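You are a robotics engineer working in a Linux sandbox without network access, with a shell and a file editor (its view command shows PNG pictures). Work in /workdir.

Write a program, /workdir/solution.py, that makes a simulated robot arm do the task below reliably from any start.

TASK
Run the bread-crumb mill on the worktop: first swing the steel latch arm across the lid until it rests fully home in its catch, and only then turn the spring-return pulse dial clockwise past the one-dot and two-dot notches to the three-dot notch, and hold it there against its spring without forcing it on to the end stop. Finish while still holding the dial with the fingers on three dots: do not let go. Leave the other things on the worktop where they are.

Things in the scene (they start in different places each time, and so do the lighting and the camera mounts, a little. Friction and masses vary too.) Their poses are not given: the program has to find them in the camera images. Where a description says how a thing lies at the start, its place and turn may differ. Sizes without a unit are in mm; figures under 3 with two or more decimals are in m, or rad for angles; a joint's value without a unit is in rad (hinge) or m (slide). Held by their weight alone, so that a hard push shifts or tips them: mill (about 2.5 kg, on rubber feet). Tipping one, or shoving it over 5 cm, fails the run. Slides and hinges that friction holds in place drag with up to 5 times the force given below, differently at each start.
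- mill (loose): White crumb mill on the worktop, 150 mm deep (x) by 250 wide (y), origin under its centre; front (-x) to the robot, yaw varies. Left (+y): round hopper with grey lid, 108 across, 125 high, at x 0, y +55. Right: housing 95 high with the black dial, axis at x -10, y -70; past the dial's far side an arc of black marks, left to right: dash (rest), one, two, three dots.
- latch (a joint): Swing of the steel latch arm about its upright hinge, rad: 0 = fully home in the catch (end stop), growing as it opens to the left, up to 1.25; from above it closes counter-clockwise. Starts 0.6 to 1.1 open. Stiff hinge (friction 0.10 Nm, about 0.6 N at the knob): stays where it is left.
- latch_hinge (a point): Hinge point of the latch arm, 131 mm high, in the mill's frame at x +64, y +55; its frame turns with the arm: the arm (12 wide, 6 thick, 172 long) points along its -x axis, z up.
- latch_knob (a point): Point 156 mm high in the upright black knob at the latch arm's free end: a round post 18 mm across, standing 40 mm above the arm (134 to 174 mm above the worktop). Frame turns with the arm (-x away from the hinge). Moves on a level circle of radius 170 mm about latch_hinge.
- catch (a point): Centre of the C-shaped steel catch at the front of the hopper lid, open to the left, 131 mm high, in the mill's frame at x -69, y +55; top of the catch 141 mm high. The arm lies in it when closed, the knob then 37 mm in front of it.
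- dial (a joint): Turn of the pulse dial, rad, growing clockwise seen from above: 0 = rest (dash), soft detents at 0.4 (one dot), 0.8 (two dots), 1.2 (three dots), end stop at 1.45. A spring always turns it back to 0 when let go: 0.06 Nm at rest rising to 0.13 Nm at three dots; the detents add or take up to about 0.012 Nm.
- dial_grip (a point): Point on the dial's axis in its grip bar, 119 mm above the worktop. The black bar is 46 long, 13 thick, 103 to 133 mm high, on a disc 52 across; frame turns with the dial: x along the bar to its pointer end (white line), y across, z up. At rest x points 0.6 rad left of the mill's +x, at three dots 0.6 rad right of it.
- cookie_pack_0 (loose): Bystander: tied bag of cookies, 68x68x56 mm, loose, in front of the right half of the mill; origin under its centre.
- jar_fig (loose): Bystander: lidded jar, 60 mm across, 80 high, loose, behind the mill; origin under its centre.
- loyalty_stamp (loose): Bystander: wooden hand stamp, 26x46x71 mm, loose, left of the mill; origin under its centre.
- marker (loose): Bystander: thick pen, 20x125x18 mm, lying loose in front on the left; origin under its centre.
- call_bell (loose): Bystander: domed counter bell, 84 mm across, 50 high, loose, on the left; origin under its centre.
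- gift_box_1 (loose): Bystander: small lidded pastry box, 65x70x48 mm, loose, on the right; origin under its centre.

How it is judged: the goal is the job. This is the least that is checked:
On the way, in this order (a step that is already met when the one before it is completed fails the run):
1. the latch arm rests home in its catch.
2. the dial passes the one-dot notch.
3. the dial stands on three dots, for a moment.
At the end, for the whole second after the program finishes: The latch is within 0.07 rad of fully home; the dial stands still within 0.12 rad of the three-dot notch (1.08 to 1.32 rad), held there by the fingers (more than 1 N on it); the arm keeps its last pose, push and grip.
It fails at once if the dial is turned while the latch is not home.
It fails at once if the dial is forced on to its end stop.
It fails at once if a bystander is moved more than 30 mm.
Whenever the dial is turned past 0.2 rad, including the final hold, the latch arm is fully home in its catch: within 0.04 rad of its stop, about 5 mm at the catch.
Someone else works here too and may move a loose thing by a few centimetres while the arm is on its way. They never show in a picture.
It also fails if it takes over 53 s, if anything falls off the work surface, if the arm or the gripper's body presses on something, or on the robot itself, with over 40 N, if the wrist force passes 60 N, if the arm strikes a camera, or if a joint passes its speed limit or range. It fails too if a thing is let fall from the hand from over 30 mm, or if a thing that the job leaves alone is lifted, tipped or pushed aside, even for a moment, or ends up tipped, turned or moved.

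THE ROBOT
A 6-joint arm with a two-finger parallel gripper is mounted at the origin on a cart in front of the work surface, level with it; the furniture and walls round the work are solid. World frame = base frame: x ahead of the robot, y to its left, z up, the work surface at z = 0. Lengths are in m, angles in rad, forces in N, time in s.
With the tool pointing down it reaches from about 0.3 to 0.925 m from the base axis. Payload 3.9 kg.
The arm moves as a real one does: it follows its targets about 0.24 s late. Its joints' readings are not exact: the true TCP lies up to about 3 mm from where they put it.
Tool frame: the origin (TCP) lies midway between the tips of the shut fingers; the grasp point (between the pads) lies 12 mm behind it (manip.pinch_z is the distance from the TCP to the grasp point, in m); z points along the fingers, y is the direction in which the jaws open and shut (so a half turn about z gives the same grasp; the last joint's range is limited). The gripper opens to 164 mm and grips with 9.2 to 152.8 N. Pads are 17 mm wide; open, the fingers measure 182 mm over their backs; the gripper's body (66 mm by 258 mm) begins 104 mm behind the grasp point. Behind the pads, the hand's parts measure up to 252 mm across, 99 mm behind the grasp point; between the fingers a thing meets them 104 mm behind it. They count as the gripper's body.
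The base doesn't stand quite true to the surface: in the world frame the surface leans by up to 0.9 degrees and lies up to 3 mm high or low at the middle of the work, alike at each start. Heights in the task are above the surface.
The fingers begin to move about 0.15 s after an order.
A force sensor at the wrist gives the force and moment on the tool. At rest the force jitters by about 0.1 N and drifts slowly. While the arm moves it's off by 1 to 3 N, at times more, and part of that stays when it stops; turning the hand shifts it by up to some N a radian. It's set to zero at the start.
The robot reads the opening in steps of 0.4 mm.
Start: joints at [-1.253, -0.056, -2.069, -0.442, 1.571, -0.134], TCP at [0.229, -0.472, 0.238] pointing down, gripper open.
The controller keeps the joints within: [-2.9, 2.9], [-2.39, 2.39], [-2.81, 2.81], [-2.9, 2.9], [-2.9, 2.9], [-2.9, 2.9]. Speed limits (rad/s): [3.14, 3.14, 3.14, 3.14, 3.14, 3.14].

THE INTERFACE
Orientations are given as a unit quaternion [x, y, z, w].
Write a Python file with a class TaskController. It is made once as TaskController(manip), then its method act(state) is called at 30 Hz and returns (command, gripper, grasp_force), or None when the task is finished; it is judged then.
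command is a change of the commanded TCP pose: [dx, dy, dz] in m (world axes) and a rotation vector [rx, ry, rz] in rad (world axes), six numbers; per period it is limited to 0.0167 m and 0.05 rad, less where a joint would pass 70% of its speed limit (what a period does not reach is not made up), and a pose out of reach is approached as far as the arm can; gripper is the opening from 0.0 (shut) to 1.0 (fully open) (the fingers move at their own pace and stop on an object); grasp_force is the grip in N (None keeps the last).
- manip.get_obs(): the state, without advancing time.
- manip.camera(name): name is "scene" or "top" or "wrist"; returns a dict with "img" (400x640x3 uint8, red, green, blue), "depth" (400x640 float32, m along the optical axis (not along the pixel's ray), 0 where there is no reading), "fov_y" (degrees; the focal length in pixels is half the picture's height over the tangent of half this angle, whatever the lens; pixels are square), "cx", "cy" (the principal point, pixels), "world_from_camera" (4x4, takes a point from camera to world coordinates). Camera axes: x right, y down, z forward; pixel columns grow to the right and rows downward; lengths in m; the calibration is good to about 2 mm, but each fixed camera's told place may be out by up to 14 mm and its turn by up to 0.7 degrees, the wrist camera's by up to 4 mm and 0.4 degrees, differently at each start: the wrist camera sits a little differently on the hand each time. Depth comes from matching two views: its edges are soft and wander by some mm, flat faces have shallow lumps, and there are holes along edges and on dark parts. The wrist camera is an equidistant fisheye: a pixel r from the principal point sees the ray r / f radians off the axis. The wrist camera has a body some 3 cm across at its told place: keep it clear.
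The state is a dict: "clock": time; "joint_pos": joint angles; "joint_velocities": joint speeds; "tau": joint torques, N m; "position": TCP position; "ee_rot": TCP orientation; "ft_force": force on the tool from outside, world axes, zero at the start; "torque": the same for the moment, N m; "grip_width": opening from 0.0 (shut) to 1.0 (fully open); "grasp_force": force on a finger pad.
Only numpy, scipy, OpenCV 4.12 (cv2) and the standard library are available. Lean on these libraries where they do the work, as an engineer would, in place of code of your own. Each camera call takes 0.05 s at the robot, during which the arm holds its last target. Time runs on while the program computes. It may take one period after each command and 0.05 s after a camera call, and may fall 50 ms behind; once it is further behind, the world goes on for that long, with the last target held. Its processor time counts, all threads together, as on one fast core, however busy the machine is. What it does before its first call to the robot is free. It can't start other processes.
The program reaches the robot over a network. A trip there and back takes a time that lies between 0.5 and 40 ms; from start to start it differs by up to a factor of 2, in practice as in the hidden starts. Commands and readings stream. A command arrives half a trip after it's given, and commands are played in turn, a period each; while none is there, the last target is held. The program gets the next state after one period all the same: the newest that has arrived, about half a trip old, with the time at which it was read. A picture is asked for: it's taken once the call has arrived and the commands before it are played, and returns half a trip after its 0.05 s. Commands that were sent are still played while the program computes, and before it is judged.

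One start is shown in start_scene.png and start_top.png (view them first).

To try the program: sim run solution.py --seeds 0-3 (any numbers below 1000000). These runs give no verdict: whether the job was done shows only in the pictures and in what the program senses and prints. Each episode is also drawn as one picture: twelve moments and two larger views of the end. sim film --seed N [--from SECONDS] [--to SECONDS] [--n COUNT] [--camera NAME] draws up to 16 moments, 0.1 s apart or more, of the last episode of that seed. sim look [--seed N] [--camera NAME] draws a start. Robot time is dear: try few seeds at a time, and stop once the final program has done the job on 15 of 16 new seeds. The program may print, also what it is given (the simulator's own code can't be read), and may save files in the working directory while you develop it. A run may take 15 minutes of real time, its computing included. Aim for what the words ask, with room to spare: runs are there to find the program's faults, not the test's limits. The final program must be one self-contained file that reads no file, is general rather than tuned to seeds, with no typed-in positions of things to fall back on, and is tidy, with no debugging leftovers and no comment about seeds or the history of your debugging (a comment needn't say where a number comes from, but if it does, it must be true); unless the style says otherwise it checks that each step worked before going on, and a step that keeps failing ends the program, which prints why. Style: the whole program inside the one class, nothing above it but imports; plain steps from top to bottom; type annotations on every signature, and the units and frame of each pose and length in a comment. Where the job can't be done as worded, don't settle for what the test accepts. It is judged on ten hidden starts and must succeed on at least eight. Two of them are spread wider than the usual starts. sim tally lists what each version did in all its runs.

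View /workdir/start_scene.png

View /workdir/start_top.png

```bash
cd /workdir; ls -la; sim --help; sim run --help; sim look --help; sim film --help; nproc; python3 -V; python3 -c "import matplotlib"
```

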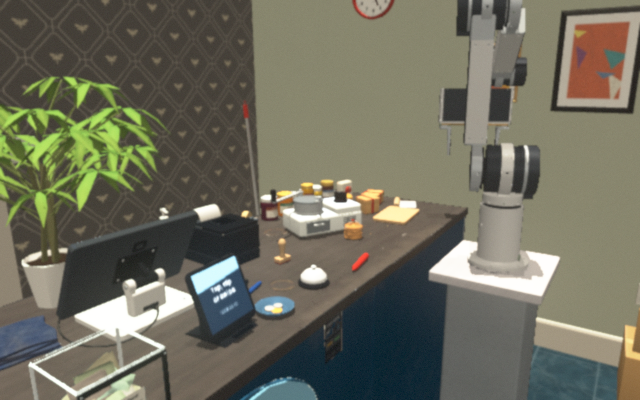

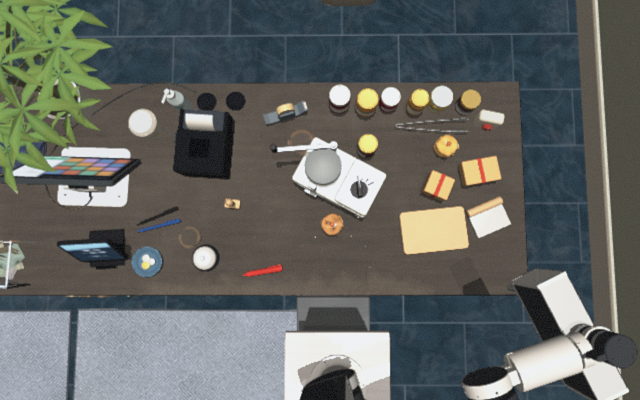

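```text
total 816
drwxr-xr-x  3 agent agent   4096 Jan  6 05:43 .
drwxr-xr-x 23 root  root    4096 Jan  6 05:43 ..
drwxr-xr-x  2 agent agent   4096 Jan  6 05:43 pics
-rw-r--r--  1 agent agent 387009 Jan  1  1970 start_scene.png
-rw-r--r--  1 agent agent 431039 Jan  1  1970 start_top.png
usage: sim [-h] {run,look,film,tally} ...

positional arguments:
  {run,look,film,tally}

options:
  -h, --help            show this help message and exit
usage: sim run [-h] [--seeds SEEDS] [--film] program

positional arguments:
  program

options:
  -h, --help     show this help message and exit
  --seeds SEEDS
  --film
usage: sim look [-h] [--seed SEED] [--camera CAMERA]

options:
  -h, --help       show this help message and exit
  --seed SEED
  --camera CAMERA
usage: sim film [-h] [--seed SEED] [--from START] [--to STOP] [--n N]
                [--camera CAMERA]

options:
  -h, --help       show this help message and exit
  --seed SEED
  --from START
  --to STOP
  --n N
  --camera CAMERA
4
Python 3.13.15
Traceback (most recent call last):
  File "<string>", line 1, in <module>
    import matplotlib
ModuleNotFoundError: No module named 'matplotlib'
```

```bash
cd /workdir; for s in 1 2 3 4; do sim look --seed $s --camera top; done; sim look --seed 1 --camera wrist; ls pics; python3 -c "import cv2,scipy,numpy;print(cv2.__version__,scipy.__version__,numpy.__version__)"
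```

```text
picture: /workdir/pics/look_1.png
picture: /workdir/pics/look_2.png
picture: /workdir/pics/look_3.png
picture: /workdir/pics/look_4.png
picture: /workdir/pics/look_5.png
look_1.png
look_2.png
look_3.png
look_4.png
look_5.png
4.12.0 1.16.1 2.3.5
```

```bash
cd /workdir; python3 -c "
import cv2,numpy as np
ims=[cv2.imread(f'pics/look_{i}.png') for i in range(1,5)]
print(ims[0].shape)
cv2.imwrite('m.png',np.vstack([np.hstack(ims[:2]),np.hstack(ims[2:])]))"
```

View /workdir/m.png

View /workdir/pics/look_5.png

```text
(400, 640, 3)
```

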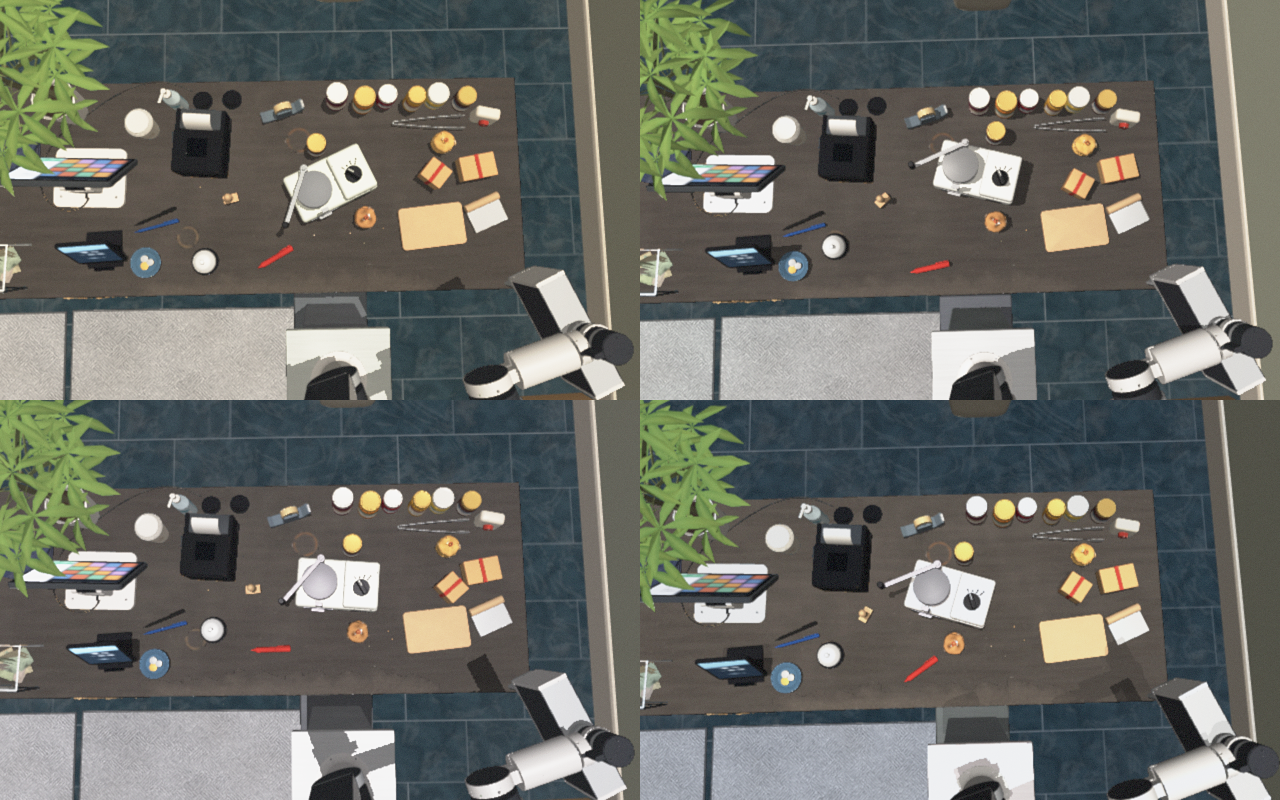

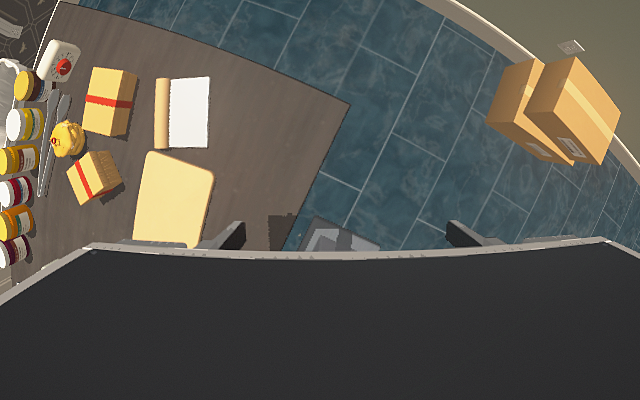

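```bash
cd /workdir; mkdir -p d; cat > probe0.py <<'E'
import numpy as np, pickle
from scipy.spatial.transform import Rotation as R
class TaskController:
    def __init__(s,m): s.m=m
    def act(s,st):
        np.set_printoptions(precision=4,suppress=True)
        print(st, s.m.pinch_z, [a for a in dir(s.m) if a[0]!='_'])
        out={'st':st}
        for n in ('top','scene','wrist'):
            c=s.m.camera(n); out[n]=c
            print(n,{k:v for k,v in c.items() if k not in('img','depth')})
        T=np.eye(4);T[:3,:3]=R.from_quat(st['ee_rot']).as_matrix();T[:3,3]=st['position']
        print(T); print(np.linalg.inv(T)@out['wrist']['world_from_camera'])
        pickle.dump(out,open('d/p0.pkl','wb'))
        return None
E
sim run probe0.py --seeds 0; ls d
```

```text
seed 0: ran (1.52 s)
  peaks (forces smoothed over 0.04 s; joint_speed as a share of its limit): {'wrist_N': 0.05, 'joint_speed': 0.0}
  printed:
    {'clock': 0.0, 'joint_pos': array([-1.2532, -0.0562, -2.0689, -0.4414,  1.5708, -0.1343]), 'joint_velocities': array([ 0.0005, -0.0009, -0.0001,  0.0004, -0.0009, -0.0003]), 'tau': array([  0.25  , -31.0892,  33.2463,  -7.8172,   0.0326,   0.0057]), 'position': array([ 0.2291, -0.4722,  0.2384]), 'ee_rot': array([ 0.8475, -0.5307, -0.0002, -0.0002]), 'ft_force': array([0., 0., 0.]), 'torque': array([-0.0001, -0.0007,  0.0004]), 'grasp_force': 0.0, 'grip_width': 0.9994879921979763} 0.0115 ['MotionError', 'camera', 'get_obs', 'pinch_z']
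    top {'fov_y': 47.56553228991122, 'cx': 321.2328423618667, 'cy': 199.17749362745377, 'world_from_camera': array([[-0.003 , -0.9952,  0.0974,  0.4452],
           [-1.    ,  0.0025, -0.0052,  0.0746],
           [ 0.0049, -0.0974, -0.9952,  1.4288],
           [ 0.    ,  0.    ,  0.    ,  1.    ]])}
    scene {'fov_y': 44.88824748795517, 'cx': 328.69484409186293, 'cy': 202.8227356734996, 'world_from_camera': array([[-0.8592, -0.1234,  0.4966, -0.2748],
           [-0.5114,  0.2372, -0.8259,  1.3668],
           [-0.0159, -0.9636, -0.267 ,  0.5365],
           [ 0.    ,  0.    ,  0.    ,  1.    ]])}
    wrist {'fov_y': 65.70646984690485, 'cx': 323.6049793663987, 'cy': 198.89001174991202, 'world_from_camera': array([[-0.8998, -0.426 , -0.094 ,  0.2808],
           [-0.4362,  0.8786,  0.1944, -0.531 ],
           [-0.0002,  0.216 , -0.9764,  0.4729],
           [ 0.    ,  0.    ,  0.    ,  1.    ]])}
    [[ 0.4366 -0.8996 -0.0002  0.2291]
     [-0.8996 -0.4366  0.0005 -0.4722]
     [-0.0005 -0.0001 -1.      0.2384]
     [ 0.      0.      0.      1.    ]]
    [[-0.0004 -0.9765 -0.2155  0.0753]
     [ 1.     -0.0004 -0.0002 -0.0208]
     [ 0.0001 -0.2155  0.9765 -0.2345]
     [ 0.      0.      0.      1.    ]]
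1 run
p0.pkl
```

```bash
cd /workdir; cat > util.py <<'E'
import numpy as np, cv2, pickle
np.set_printoptions(precision=4,suppress=True,linewidth=160)
def cloud(c,fish):
    h,w=c['depth'].shape; f=h/2/np.tan(np.radians(c['fov_y'])/2)
    u,v=np.meshgrid((np.arange(w)-c['cx'])/f,(np.arange(h)-c['cy'])/f)
    if fish:
        r=np.hypot(u,v)+1e-9;k=np.tan(np.minimum(r,1.5))/r;u=u*k;v=v*k
    P=np.stack([u,v,np.ones_like(u)],-1)*c['depth'][...,None]
    T=c['world_from_camera']; return P@T[:3,:3].T+T[:3,3]
def hm(z,valid,lo=-0.01,hi=0.19):
    a=cv2.applyColorMap(np.clip((z-lo)/(hi-lo)*255,0,255).astype(np.uint8),cv2.COLORMAP_TURBO); a[~valid]=0; return a
E
python3 -c "
from util import *
d=pickle.load(open('d/p0.pkl','rb'));c=d['top'];P=cloud(c,0)
a=hm(P[...,2],c['depth']>0);b=c['img'][...,::-1]
s=np.s_[70:300,200:480]
cv2.imwrite('m.png',cv2.resize(np.hstack([a[s],b[s]]),None,fx=3,fy=3,interpolation=cv2.INTER_NEAREST))
for u,v in[(323,165),(360,190),(375,185),(300,260),(400,280),(260,200),(300,90),(100,290),(500,280)]:print(u,v,P[v,u])
"
```

View /workdir/m.png

```text
323 165 [0.692  0.0614 0.0143]
360 190 [ 0.6122 -0.0544  0.0152]
375 185 [ 0.6173 -0.0915  0.0967]
300 260 [0.3952 0.1332 0.021 ]
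400 280 [ 0.3333 -0.1736  0.0199]
260 200 [0.582  0.2596 0.0092]
300 90 [0.4452 0.0746 1.4288]
100 290 [0.3058 0.7458 0.0149]
500 280 [ 0.333  -0.4774  0.0291]
```

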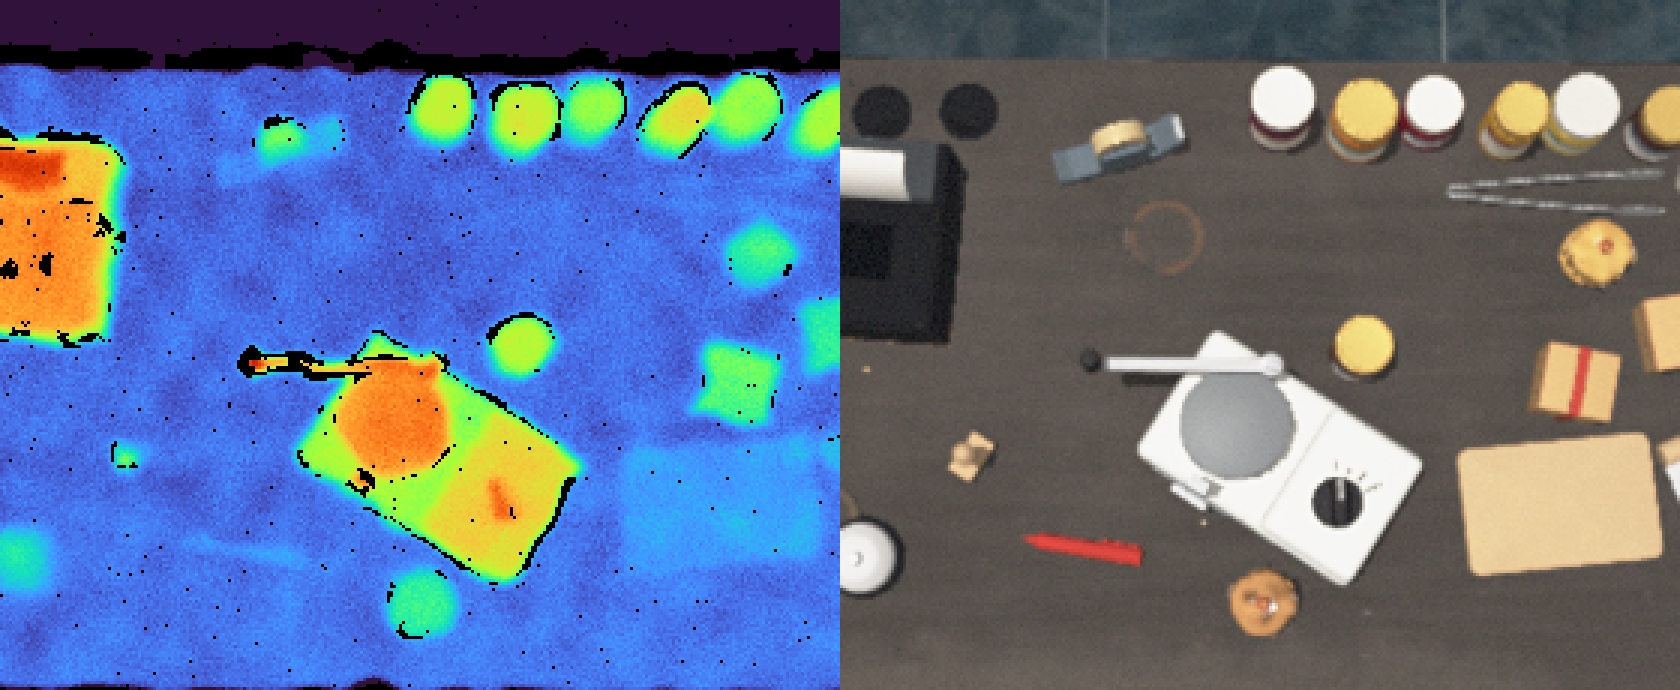

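```bash
cd /workdir; cat > probe1.py <<'E'
import numpy as np, pickle, cv2, time
from scipy.spatial.transform import Rotation as R
from scipy import ndimage
def cloud(c,fish):
    h,w=c['depth'].shape; f=h/2/np.tan(np.radians(c['fov_y'])/2)
    u,v=np.meshgrid((np.arange(w)-c['cx'])/f,(np.arange(h)-c['cy'])/f)
    P=np.stack([u,v,np.ones_like(u)],-1)*c['depth'][...,None]
    T=c['world_from_camera']; return P@T[:3,:3].T+T[:3,3]
class TaskController:
    def __init__(s,m): s.m=m; s.g=s.run(); s.grip=1.0
    def act(s,st):
        s.st=st
        c=next(s.g,None)
        return None if c is None else (c,s.grip,20)
    def move(s,p,yaw,T):
        r=R.from_euler('z',yaw)*R.from_euler('x',np.pi)
        dp=np.array(p)-s.p; dr=(r*s.r.inv()).as_rotvec(); n=int(T*30)
        t=np.linspace(0,1,n+1); w=np.diff(t*t*(3-2*t))
        for k in w: yield np.r_[dp*k,dr*k]
        s.p=np.array(p);s.r=r
        for i in range(20):
            if i%4==0: print('  ',i,s.st['position']-s.p,(R.from_quat(s.st['ee_rot'])*r.inv()).as_rotvec(),s.st['ft_force'])
            yield np.zeros(6)
        print(s.st['clock'],s.st['joint_pos'])
    def run(s):
        np.set_printoptions(precision=4,suppress=True,linewidth=160)
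        s.p=s.st['position'].copy(); s.r=R.from_quat(s.st['ee_rot'])
        c=s.m.camera('top'); out=[c]; P=cloud(c,0)
        m=(c['depth']>0)&(P[...,2]>0.06)&(P[...,2]<0.16)&(abs(P[...,1])<0.25)&(P[...,0]>0.35)&(P[...,0]<0.8)
        l,n=ndimage.label(m); k=np.argmax(np.bincount(l[l>0])); x,y,_=P[l==k].mean(0); print(x,y)
        for p,yaw,T in [((x-0.06,y+0.03,0.28),0,3),((x-0.06,y+0.08,0.21),0,1.2),((x-0.06,y-0.07,0.18),0,1.2),((x,y-0.07,0.21),1.57,2),((x,y+0.1,0.21),-1.57,3.5)]:
            yield from s.move(p,yaw,T)
            c=s.m.camera('wrist'); c['st']=s.st; out.append(c)
            if len(out)==3: s.grip=0.25
            if len(out)==4: s.grip=0.0
        pickle.dump(out,open('d/p1_%d.pkl'%(x*1e4),'wb'))
E
sim run probe1.py --seeds 0-1; ls d
```

```text
seed 0: ran (16.0 s)
  peaks (forces smoothed over 0.04 s; joint_speed as a share of its limit): {'wrist_N': 1.02, 'joint_speed': 0.47}
  printed:
    0.5057110749903372 -0.004822035089984875
       0 [-0.0059 -0.0121 -0.0013] [ 0.0001  0.0004 -0.026 ] [-0.6838  0.6445  0.098 ]
       4 [-0.0024 -0.0047 -0.0005] [ 0.      0.0001 -0.01  ] [-1.2112 -0.1856 -0.1471]
       8 [-0.0008 -0.0017 -0.0001] [-0.     -0.0002 -0.0033] [-1.0426 -0.2422 -0.3342]
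       12 [-0.0003 -0.0007  0.    ] [-0.     -0.0003 -0.0011] [-1.6633 -0.1104 -0.1199]
       16 [-0.0001 -0.0004  0.0001] [-0.0001 -0.0003 -0.0004] [-1.6614 -0.1436 -0.3503]
    3.7333 [-0.102  -0.3009 -2.1339 -0.2627  1.5708 -0.1018]
       0 [ 0.0002 -0.0065  0.009 ] [-0.     -0.0002  0.0001] [-0.6684 -0.5118 -0.5131]
       4 [ 0.0001 -0.0026  0.0036] [ 0.     -0.0002  0.0001] [-2.0036 -0.5991 -1.7035]
       8 [ 0.0001 -0.001   0.0013] [ 0.     -0.0005 -0.    ] [-1.1986 -0.6323 -0.2956]
       12 [ 0.0001 -0.0004  0.0006] [ 0.     -0.0007 -0.    ] [-1.2499 -0.0398 -0.314 ]
       16 [ 0.0001 -0.0002  0.0003] [ 0.     -0.0006 -0.0001] [-1.0999 -0.5355 -0.2293]
    5.675 [ 0.0107 -0.2083 -2.2839 -0.5054  1.5708  0.0108]
       0 [0.0005 0.0192 0.0044] [-0.0004 -0.0012 -0.0006] [-1.6014 -1.1955  0.3157]
       4 [0.0002 0.0074 0.0018] [-0.0003 -0.0008 -0.0006] [-1.0037 -1.004  -0.0547]
       8 [0.0001 0.0024 0.0007] [-0.0002 -0.0006 -0.0003] [-1.1773 -0.1248 -0.4357]
       12 [0.0001 0.0007 0.0004] [-0.0002 -0.0006 -0.    ] [-0.8183 -0.4801 -0.0445]
       16 [0.0001 0.0002 0.0003] [-0.0003 -0.0006  0.0001] [-0.8294 -0.4036 -0.3931]
    7.6167 [-0.3223 -0.1571 -2.3456 -0.6183  1.5708 -0.3224]
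       0 [-0.0035 -0.0009 -0.002 ] [ 0.0001  0.0004 -0.0838] [-0.4799 -1.9911 -0.1922]
       4 [-0.0016 -0.0009 -0.001 ] [ 0.0001  0.0004 -0.0338] [-0.4141 -1.7556 -0.0719]
       8 [-0.0007 -0.0007 -0.0004] [ 0.0001  0.0004 -0.012 ] [-1.2736 -2.1086 -0.1523]
       12 [-0.0002 -0.0004 -0.0001] [ 0.0002  0.     -0.004 ] [-0.9701 -1.606  -0.0126]
       16 [-0.0001 -0.0002  0.    ] [ 0.0004  0.     -0.0013] [-1.0968 -1.5727 -0.0301]
    10.3583 [-0.2852 -0.0535 -2.1567 -0.5323  1.5712 -1.8549]
       0 [-0.0003 -0.0029 -0.    ] [0.0004 0.0008 0.0578] [-0.7489 -0.0286 -0.2434]
       4 [-0.0003 -0.001  -0.    ] [0.0004 0.0008 0.0226] [0.3616 0.2686 0.328 ]
       8 [-0.0002 -0.0003 -0.    ] [0.0004 0.0008 0.0077] [ 0.3793 -0.071   0.0799]
       12 [-0.0002 -0.0001 -0.    ] [-0.0001  0.0008  0.0025] [ 0.0738 -0.2499 -0.0838]
       16 [-0.     -0.0001  0.0001] [-0.0003  0.0004  0.0007] [ 0.2789 -0.3764 -0.0294]
    14.6083 [ 0.0491 -0.0452 -2.1488 -0.5326  1.5704  1.6189]
seed 1: ran (15.94 s)
  peaks (forces smoothed over 0.04 s; joint_speed as a share of its limit): {'wrist_N': 1.03, 'joint_speed': 0.47}
  printed:
    0.5801798491284933 0.03244864487561811
       0 [-0.0072 -0.0125 -0.001 ] [ 0.      0.0003 -0.0251] [ 0.3893  0.8487 -0.4016]
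       4 [-0.0028 -0.0048 -0.0003] [ 0.     -0.     -0.0098] [ 0.9457  1.1191 -0.6085]
       8 [-0.001  -0.0017 -0.0001] [ 0.0001 -0.0002 -0.0038] [ 0.1685  1.2412 -0.0664]
       12 [-0.0003 -0.0007  0.0001] [ 0.     -0.0004 -0.0015] [0.1937 0.8021 0.3173]
       16 [-0.0001 -0.0004  0.0001] [-0.     -0.0005 -0.0007] [ 0.5841  1.2037 -0.3164]
    3.725 [-0.0154 -0.0998 -1.9823 -0.3122  1.5708 -0.0151]
       0 [ 0.0001 -0.0062  0.0086] [ 0.     -0.0002  0.0002] [0.0512 0.6505 0.2485]
       4 [ 0.     -0.0025  0.0033] [ 0.     -0.0002  0.0001] [0.757  1.0122 0.1074]
       8 [ 0.0001 -0.0009  0.0013] [ 0.0001 -0.0006  0.0001] [ 0.355   1.5247 -0.4183]
       12 [ 0.0001 -0.0004  0.0006] [-0.     -0.0007 -0.    ] [0.2418 0.9487 0.0104]
       16 [ 0.0001 -0.0003  0.0004] [-0.0001 -0.0007 -0.0001] [0.4386 0.7438 0.3467]
    5.6583 [ 0.0803 -0.003  -2.1081 -0.535   1.5706  0.0803]
       0 [0.0004 0.018  0.0042] [-0.0004 -0.0013 -0.0005] [-0.7388  0.3302 -0.0822]
       4 [0.0002 0.0068 0.0017] [-0.0003 -0.0007 -0.0005] [ 0.6153 -0.6134 -0.154 ]
       8 [0.0001 0.0021 0.0008] [-0.0003 -0.0007 -0.0002] [-0.0106  0.5339 -0.3116]
       12 [0.0001 0.0006 0.0004] [-0.0002 -0.0006  0.0002] [0.1061 0.749  0.1554]
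       16 [0.0001 0.0001 0.0003] [-0.0003 -0.0006  0.0002] [0.1916 0.6854 0.3082]
    7.6 [-0.2071  0.0185 -2.1878 -0.6361  1.5706 -0.2072]
       0 [-0.0034 -0.0012 -0.0019] [-0.      0.0005 -0.0798] [ 0.2314  1.0935 -0.0418]
       4 [-0.0015 -0.0012 -0.001 ] [-0.0001  0.0004 -0.0318] [-0.6743  0.8122  0.8092]
       8 [-0.0006 -0.0008 -0.0004] [ 0.0003  0.0003 -0.0113] [-0.4063  1.5143 -0.2223]
       12 [-0.0002 -0.0005 -0.0001] [ 0.0004  0.0001 -0.0038] [-0.2321  1.3954 -0.1562]
       16 [-0.0001 -0.0003  0.    ] [ 0.0005  0.     -0.0012] [-0.0851  1.2377  0.2522]
    10.3333 [-0.1863  0.1111 -1.9854 -0.5257  1.5713 -1.756 ]
       0 [-0.     -0.0027  0.0002] [0.0005 0.0001 0.055 ] [ 0.0697  0.0992 -0.1121]
       4 [-0.     -0.0009  0.0002] [0.0005 0.0002 0.0214] [-0.1332 -0.0037 -0.0356]
       8 [-0.     -0.0003  0.0001] [0.0003 0.0002 0.0073] [0.1291 0.0436 0.5799]
       12 [ 0.     -0.0001  0.0002] [-0.0001  0.0001  0.0023] [-0.123   0.0313  0.0201]
       16 [ 0.     -0.0001  0.0001] [-0.0004  0.0001  0.0008] [-0.248   0.047  -0.2037]
    14.5667 [ 0.1061  0.142  -1.9492 -0.5201  1.5704  1.676 ]
seed 0 drawn, picture: /workdir/pics/film_3_0.png
seed 1 drawn, picture: /workdir/pics/film_3_1.png
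2 run
p0.pkl
p1_5057.pkl
p1_5801.pkl
```

```bash
cd /workdir; python3 -c "
from util import *
for n in ('5057','5801'):
  d=pickle.load(open(f'd/p1_{n}.pkl','rb'))
  rows=[np.hstack([c['img'][:280,:,::-1],hm(cloud(c,1)[...,2],c['depth']>0)[:280]]) for c in d[1:]]
  cv2.imwrite(f'm{n}.png',np.vstack(rows))
"
```

View /workdir/m5057.png

View /workdir/m5801.png

View /workdir/pics/film_3_0.png

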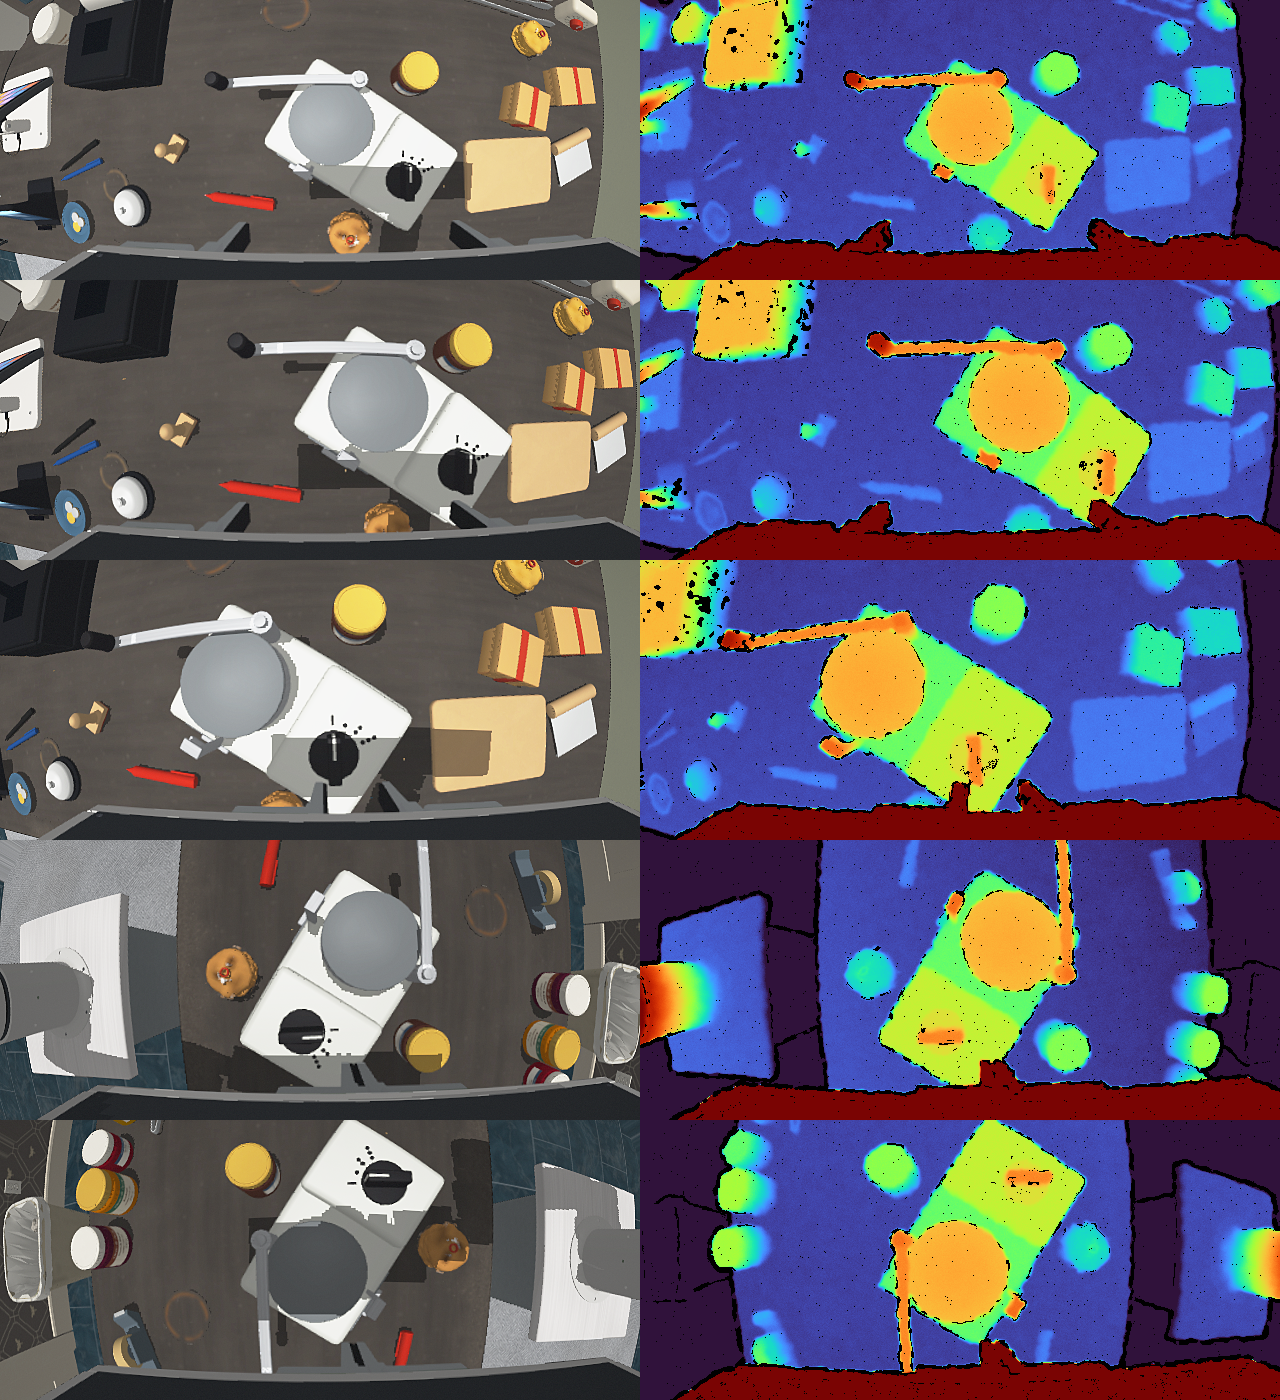

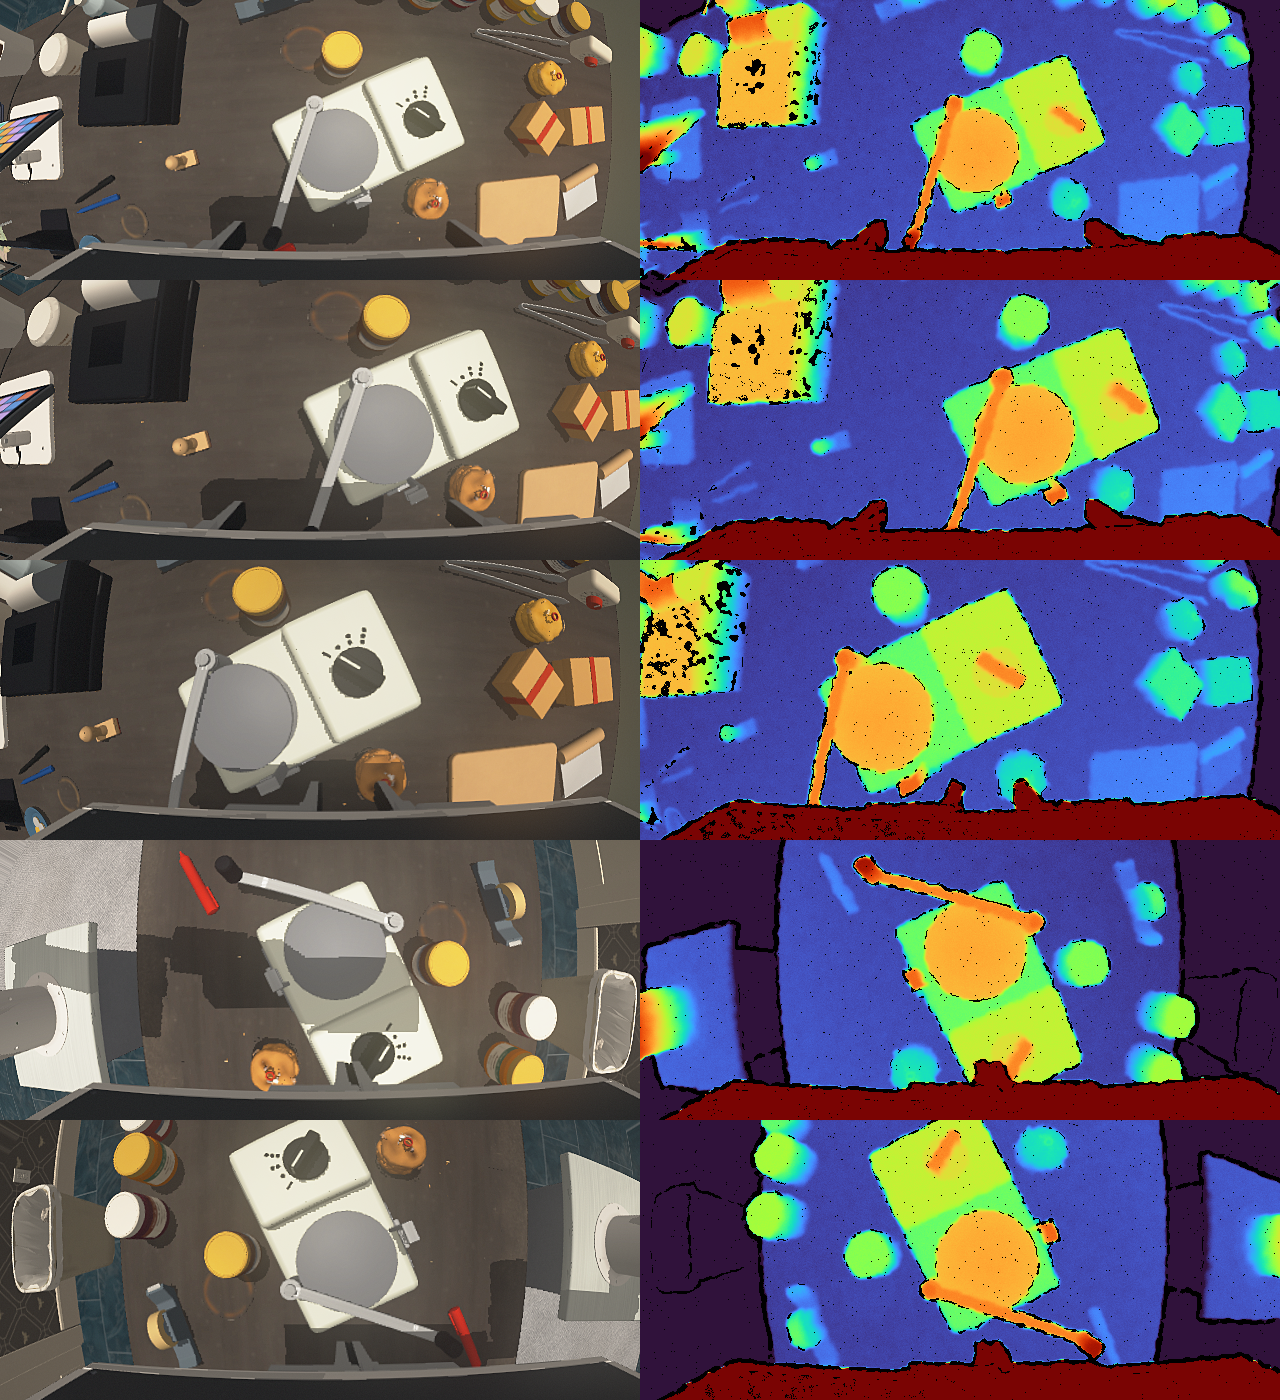

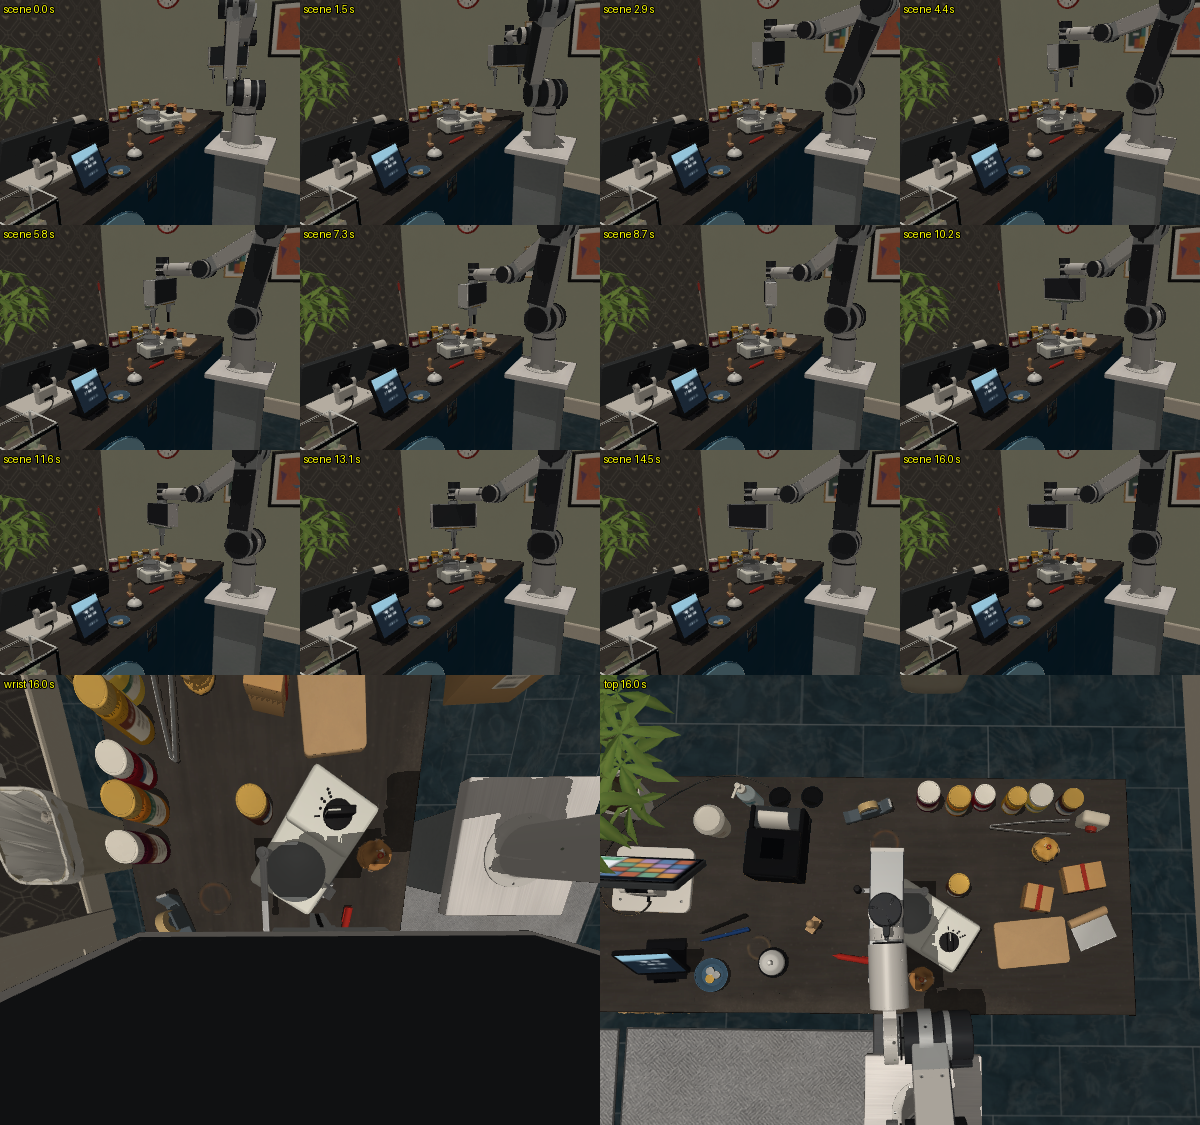

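```bash
cd /workdir; cat > fit0.py <<'E'
from util import *
from scipy.optimize import least_squares
from scipy.spatial.transform import Rotation as R
def rot(a): return np.array([[np.cos(a),-np.sin(a)],[np.sin(a),np.cos(a)]])
def heights(P,valid,c):
    q=P[valid&(np.linalg.norm(P[...,:2]-c,axis=-1)<0.28)&(abs(P[...,2])<0.04)][::5]
    A=np.c_[q[:,:2],np.ones(len(q))]; k=np.array([0,0,np.median(q[:,2])])
    for t in (.012,.006,.003):
        m=abs(A@k-q[:,2])<t; k=np.linalg.lstsq(A[m],q[m,2],rcond=None)[0]
    return P[...,2]-P[...,:2]@k[:2]-k[2],k
def edge(m):
    m=cv2.medianBlur(m.astype(np.uint8),5); return (m>cv2.erode(m,np.ones((3,3),np.uint8)))
def box(q,c,h,r):
    d=abs(q-c)-h+r; return np.linalg.norm(np.maximum(d,0),axis=1)+np.minimum(d.max(1),0)-r
if __name__=='__main__':
  ims=[]
  for n,p0 in (('5057',[.5,0,-.58]),('5801',[.58,.03,.45])):
    d=pickle.load(open(f'd/p1_{n}.pkl','rb'))
    for i,c in enumerate(d[1:]):
        P=cloud(c,1);v=c['depth']>0;h,k=heights(P,v,p0[:2]); h[~v]=-1
        loc=(P[...,:2]-p0[:2])@rot(p0[2])
        nl=np.linalg.norm(loc-[0,.055],axis=-1); nd=np.linalg.norm(loc-[-.01,-.07],axis=-1)
        hl=np.median(h[(nl<.03)&v]); hh=np.median(h[(nd<.06)&v&(h<.1)&(h>.085)])
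        L=P[edge((abs(h-hl)<.004))&v&(nl<.08)][:,:2]
        m=(h>hh-.006)&(h<.14)&(nd<.13)&(nl>.06)
        bar=P[(h>.126)&(h<.14)&(nd<.04)][:,:2]
        B=P[edge(m)&v&(nd>.04)&(h<.1)&(h>.08)][:,:2]
        def res(p):
            l=(L-p[:2])@rot(p[2]);b=(B-p[:2])@rot(p[2])
            return np.r_[np.linalg.norm(l-[0,.055],axis=1)-p[3],box(b,np.array([0,p[4]]),p[5:7],.008)]
        p=np.r_[p0,.054,-.07,.07,.052]
        for f in (.01,.003,.001): p=least_squares(res,p,loss='cauchy',f_scale=f).x
        print(n,i,p,'plane',k[:2],k@[.55,0,1],'h',round(hl,4),round(hh,4),'bar',(bar.mean(0)-p[:2])@rot(p[2]),np.median(h[(h>.126)&(h<.14)&(nd<.04)]).round(4))
        if i in(0,2):
            q=(P[...,:2]-p[:2])@rot(p[2]); im=np.zeros((480,640,3),np.uint8); im2=im.copy(); o=np.argsort(h.ravel()); 
            u=(320-q[...,1]*2000).astype(int).ravel()[o];w=(240-q[...,0]*2000).astype(int).ravel()[o]
            ok=(u>0)&(u<637)&(w>0)&(w<477)&(h.ravel()[o]<.18)&(h.ravel()[o]>-.1)
            col=hm(h,v,.05,.15).reshape(-1,3)[o][ok];c2=c['img'][...,::-1].reshape(-1,3)[o][ok]
            for a in range(3):
              for b in range(3): im[w[ok]+a-1,u[ok]+b-1]=col; im2[w[ok]+a-1,u[ok]+b-1]=c2
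            ims.append(np.hstack([im,im2]))
            print('base',np.median(h[(abs(q[...,0])<.06)&(abs(q[...,1]-.115)<.005)&v]))
  cv2.imwrite('m.png',np.vstack(ims[:3]))
E
python3 fit0.py
```

View /workdir/m.png

```text
5057 0 [ 0.5036 -0.0087 -0.5657  0.0475 -0.0685  0.066   0.0483] plane [-0.0111 -0.001 ] 0.0036919042093756065 h 0.1243 0.0956 bar [-0.0088 -0.0689] 0.1328
base 0.07316224578841497
5057 1 [ 0.5035 -0.0093 -0.5701  0.048  -0.0678  0.0658  0.049 ] plane [-0.0106 -0.0013] 0.0035345964107198636 h 0.1244 0.0956 bar [-0.0088 -0.0685] 0.1329
5057 2 [ 0.503  -0.0107 -0.5601  0.0486 -0.0687  0.0665  0.049 ] plane [-0.0121 -0.001 ] 0.003741647735271505 h 0.1244 0.0957 bar [-0.0098 -0.0686] 0.1333
base 0.1176037530441275
5057 3 [ 0.5056 -0.0116 -0.5667  0.0486 -0.0688  0.0659  0.0487] plane [-0.0157 -0.0085] 0.0029902798929415733 h 0.1242 0.0956 bar [-0.0083 -0.0684] 0.1332
5057 4 [ 0.4766 -0.0523 -0.5691  0.0726 -0.0138  0.0663  0.0489] plane [-0.0036 -0.0054] 0.004036704323862106 h 0.3793 0.0956 bar [-0.0092 -0.0136] 0.1333
5801 0 [ 0.8608  0.0662 -1.1374  0.3604 -0.2597  0.049   0.0654] plane [-0.0111 -0.0051] 0.006413034987383184 h 0.4489 0.095 bar [ 0.0013 -0.2707] 0.1318
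base nan
5801 1 [ 0.8948  0.0843 -1.1308  0.394  -0.2972  0.0483  0.0662] plane [-0.0108 -0.0056] 0.006015899933045473 h 0.3759 0.095 bar [-0.0002 -0.3069] 0.1321
5801 2 [ 0.6145 -0.0262  0.4458  0.0412 -0.0214  0.0658  0.049 ] plane [-0.0119 -0.0045] 0.0055393844623070725 h 0.3331 0.0952 bar [-0.0092 -0.0214] 0.1326
base 0.32540396434540264
5801 3 [ 0.5944  0.0115  0.437   0.0486 -0.0669  0.0658  0.0482] plane [-0.0111 -0.009 ] 0.005437244649770757 h 0.1232 0.0951 bar [-0.0071 -0.0658] 0.1324
5801 4 [ 0.6236 -0.0468  2.0226  0.1733 -0.0073  0.0488  0.0656] plane [-0.0068 -0.0047] 0.005690583449050757 h 0.3732 0.095 bar [0.0002 0.0021] 0.1321
numpy/_core/fromnumeric.py:3860: RuntimeWarning: Mean of empty slice.
  return _methods._mean(a, axis=axis, dtype=dtype,
numpy/_core/_methods.py:144: RuntimeWarning: invalid value encountered in scalar divide
  ret = ret.dtype.type(ret / rcount)
```

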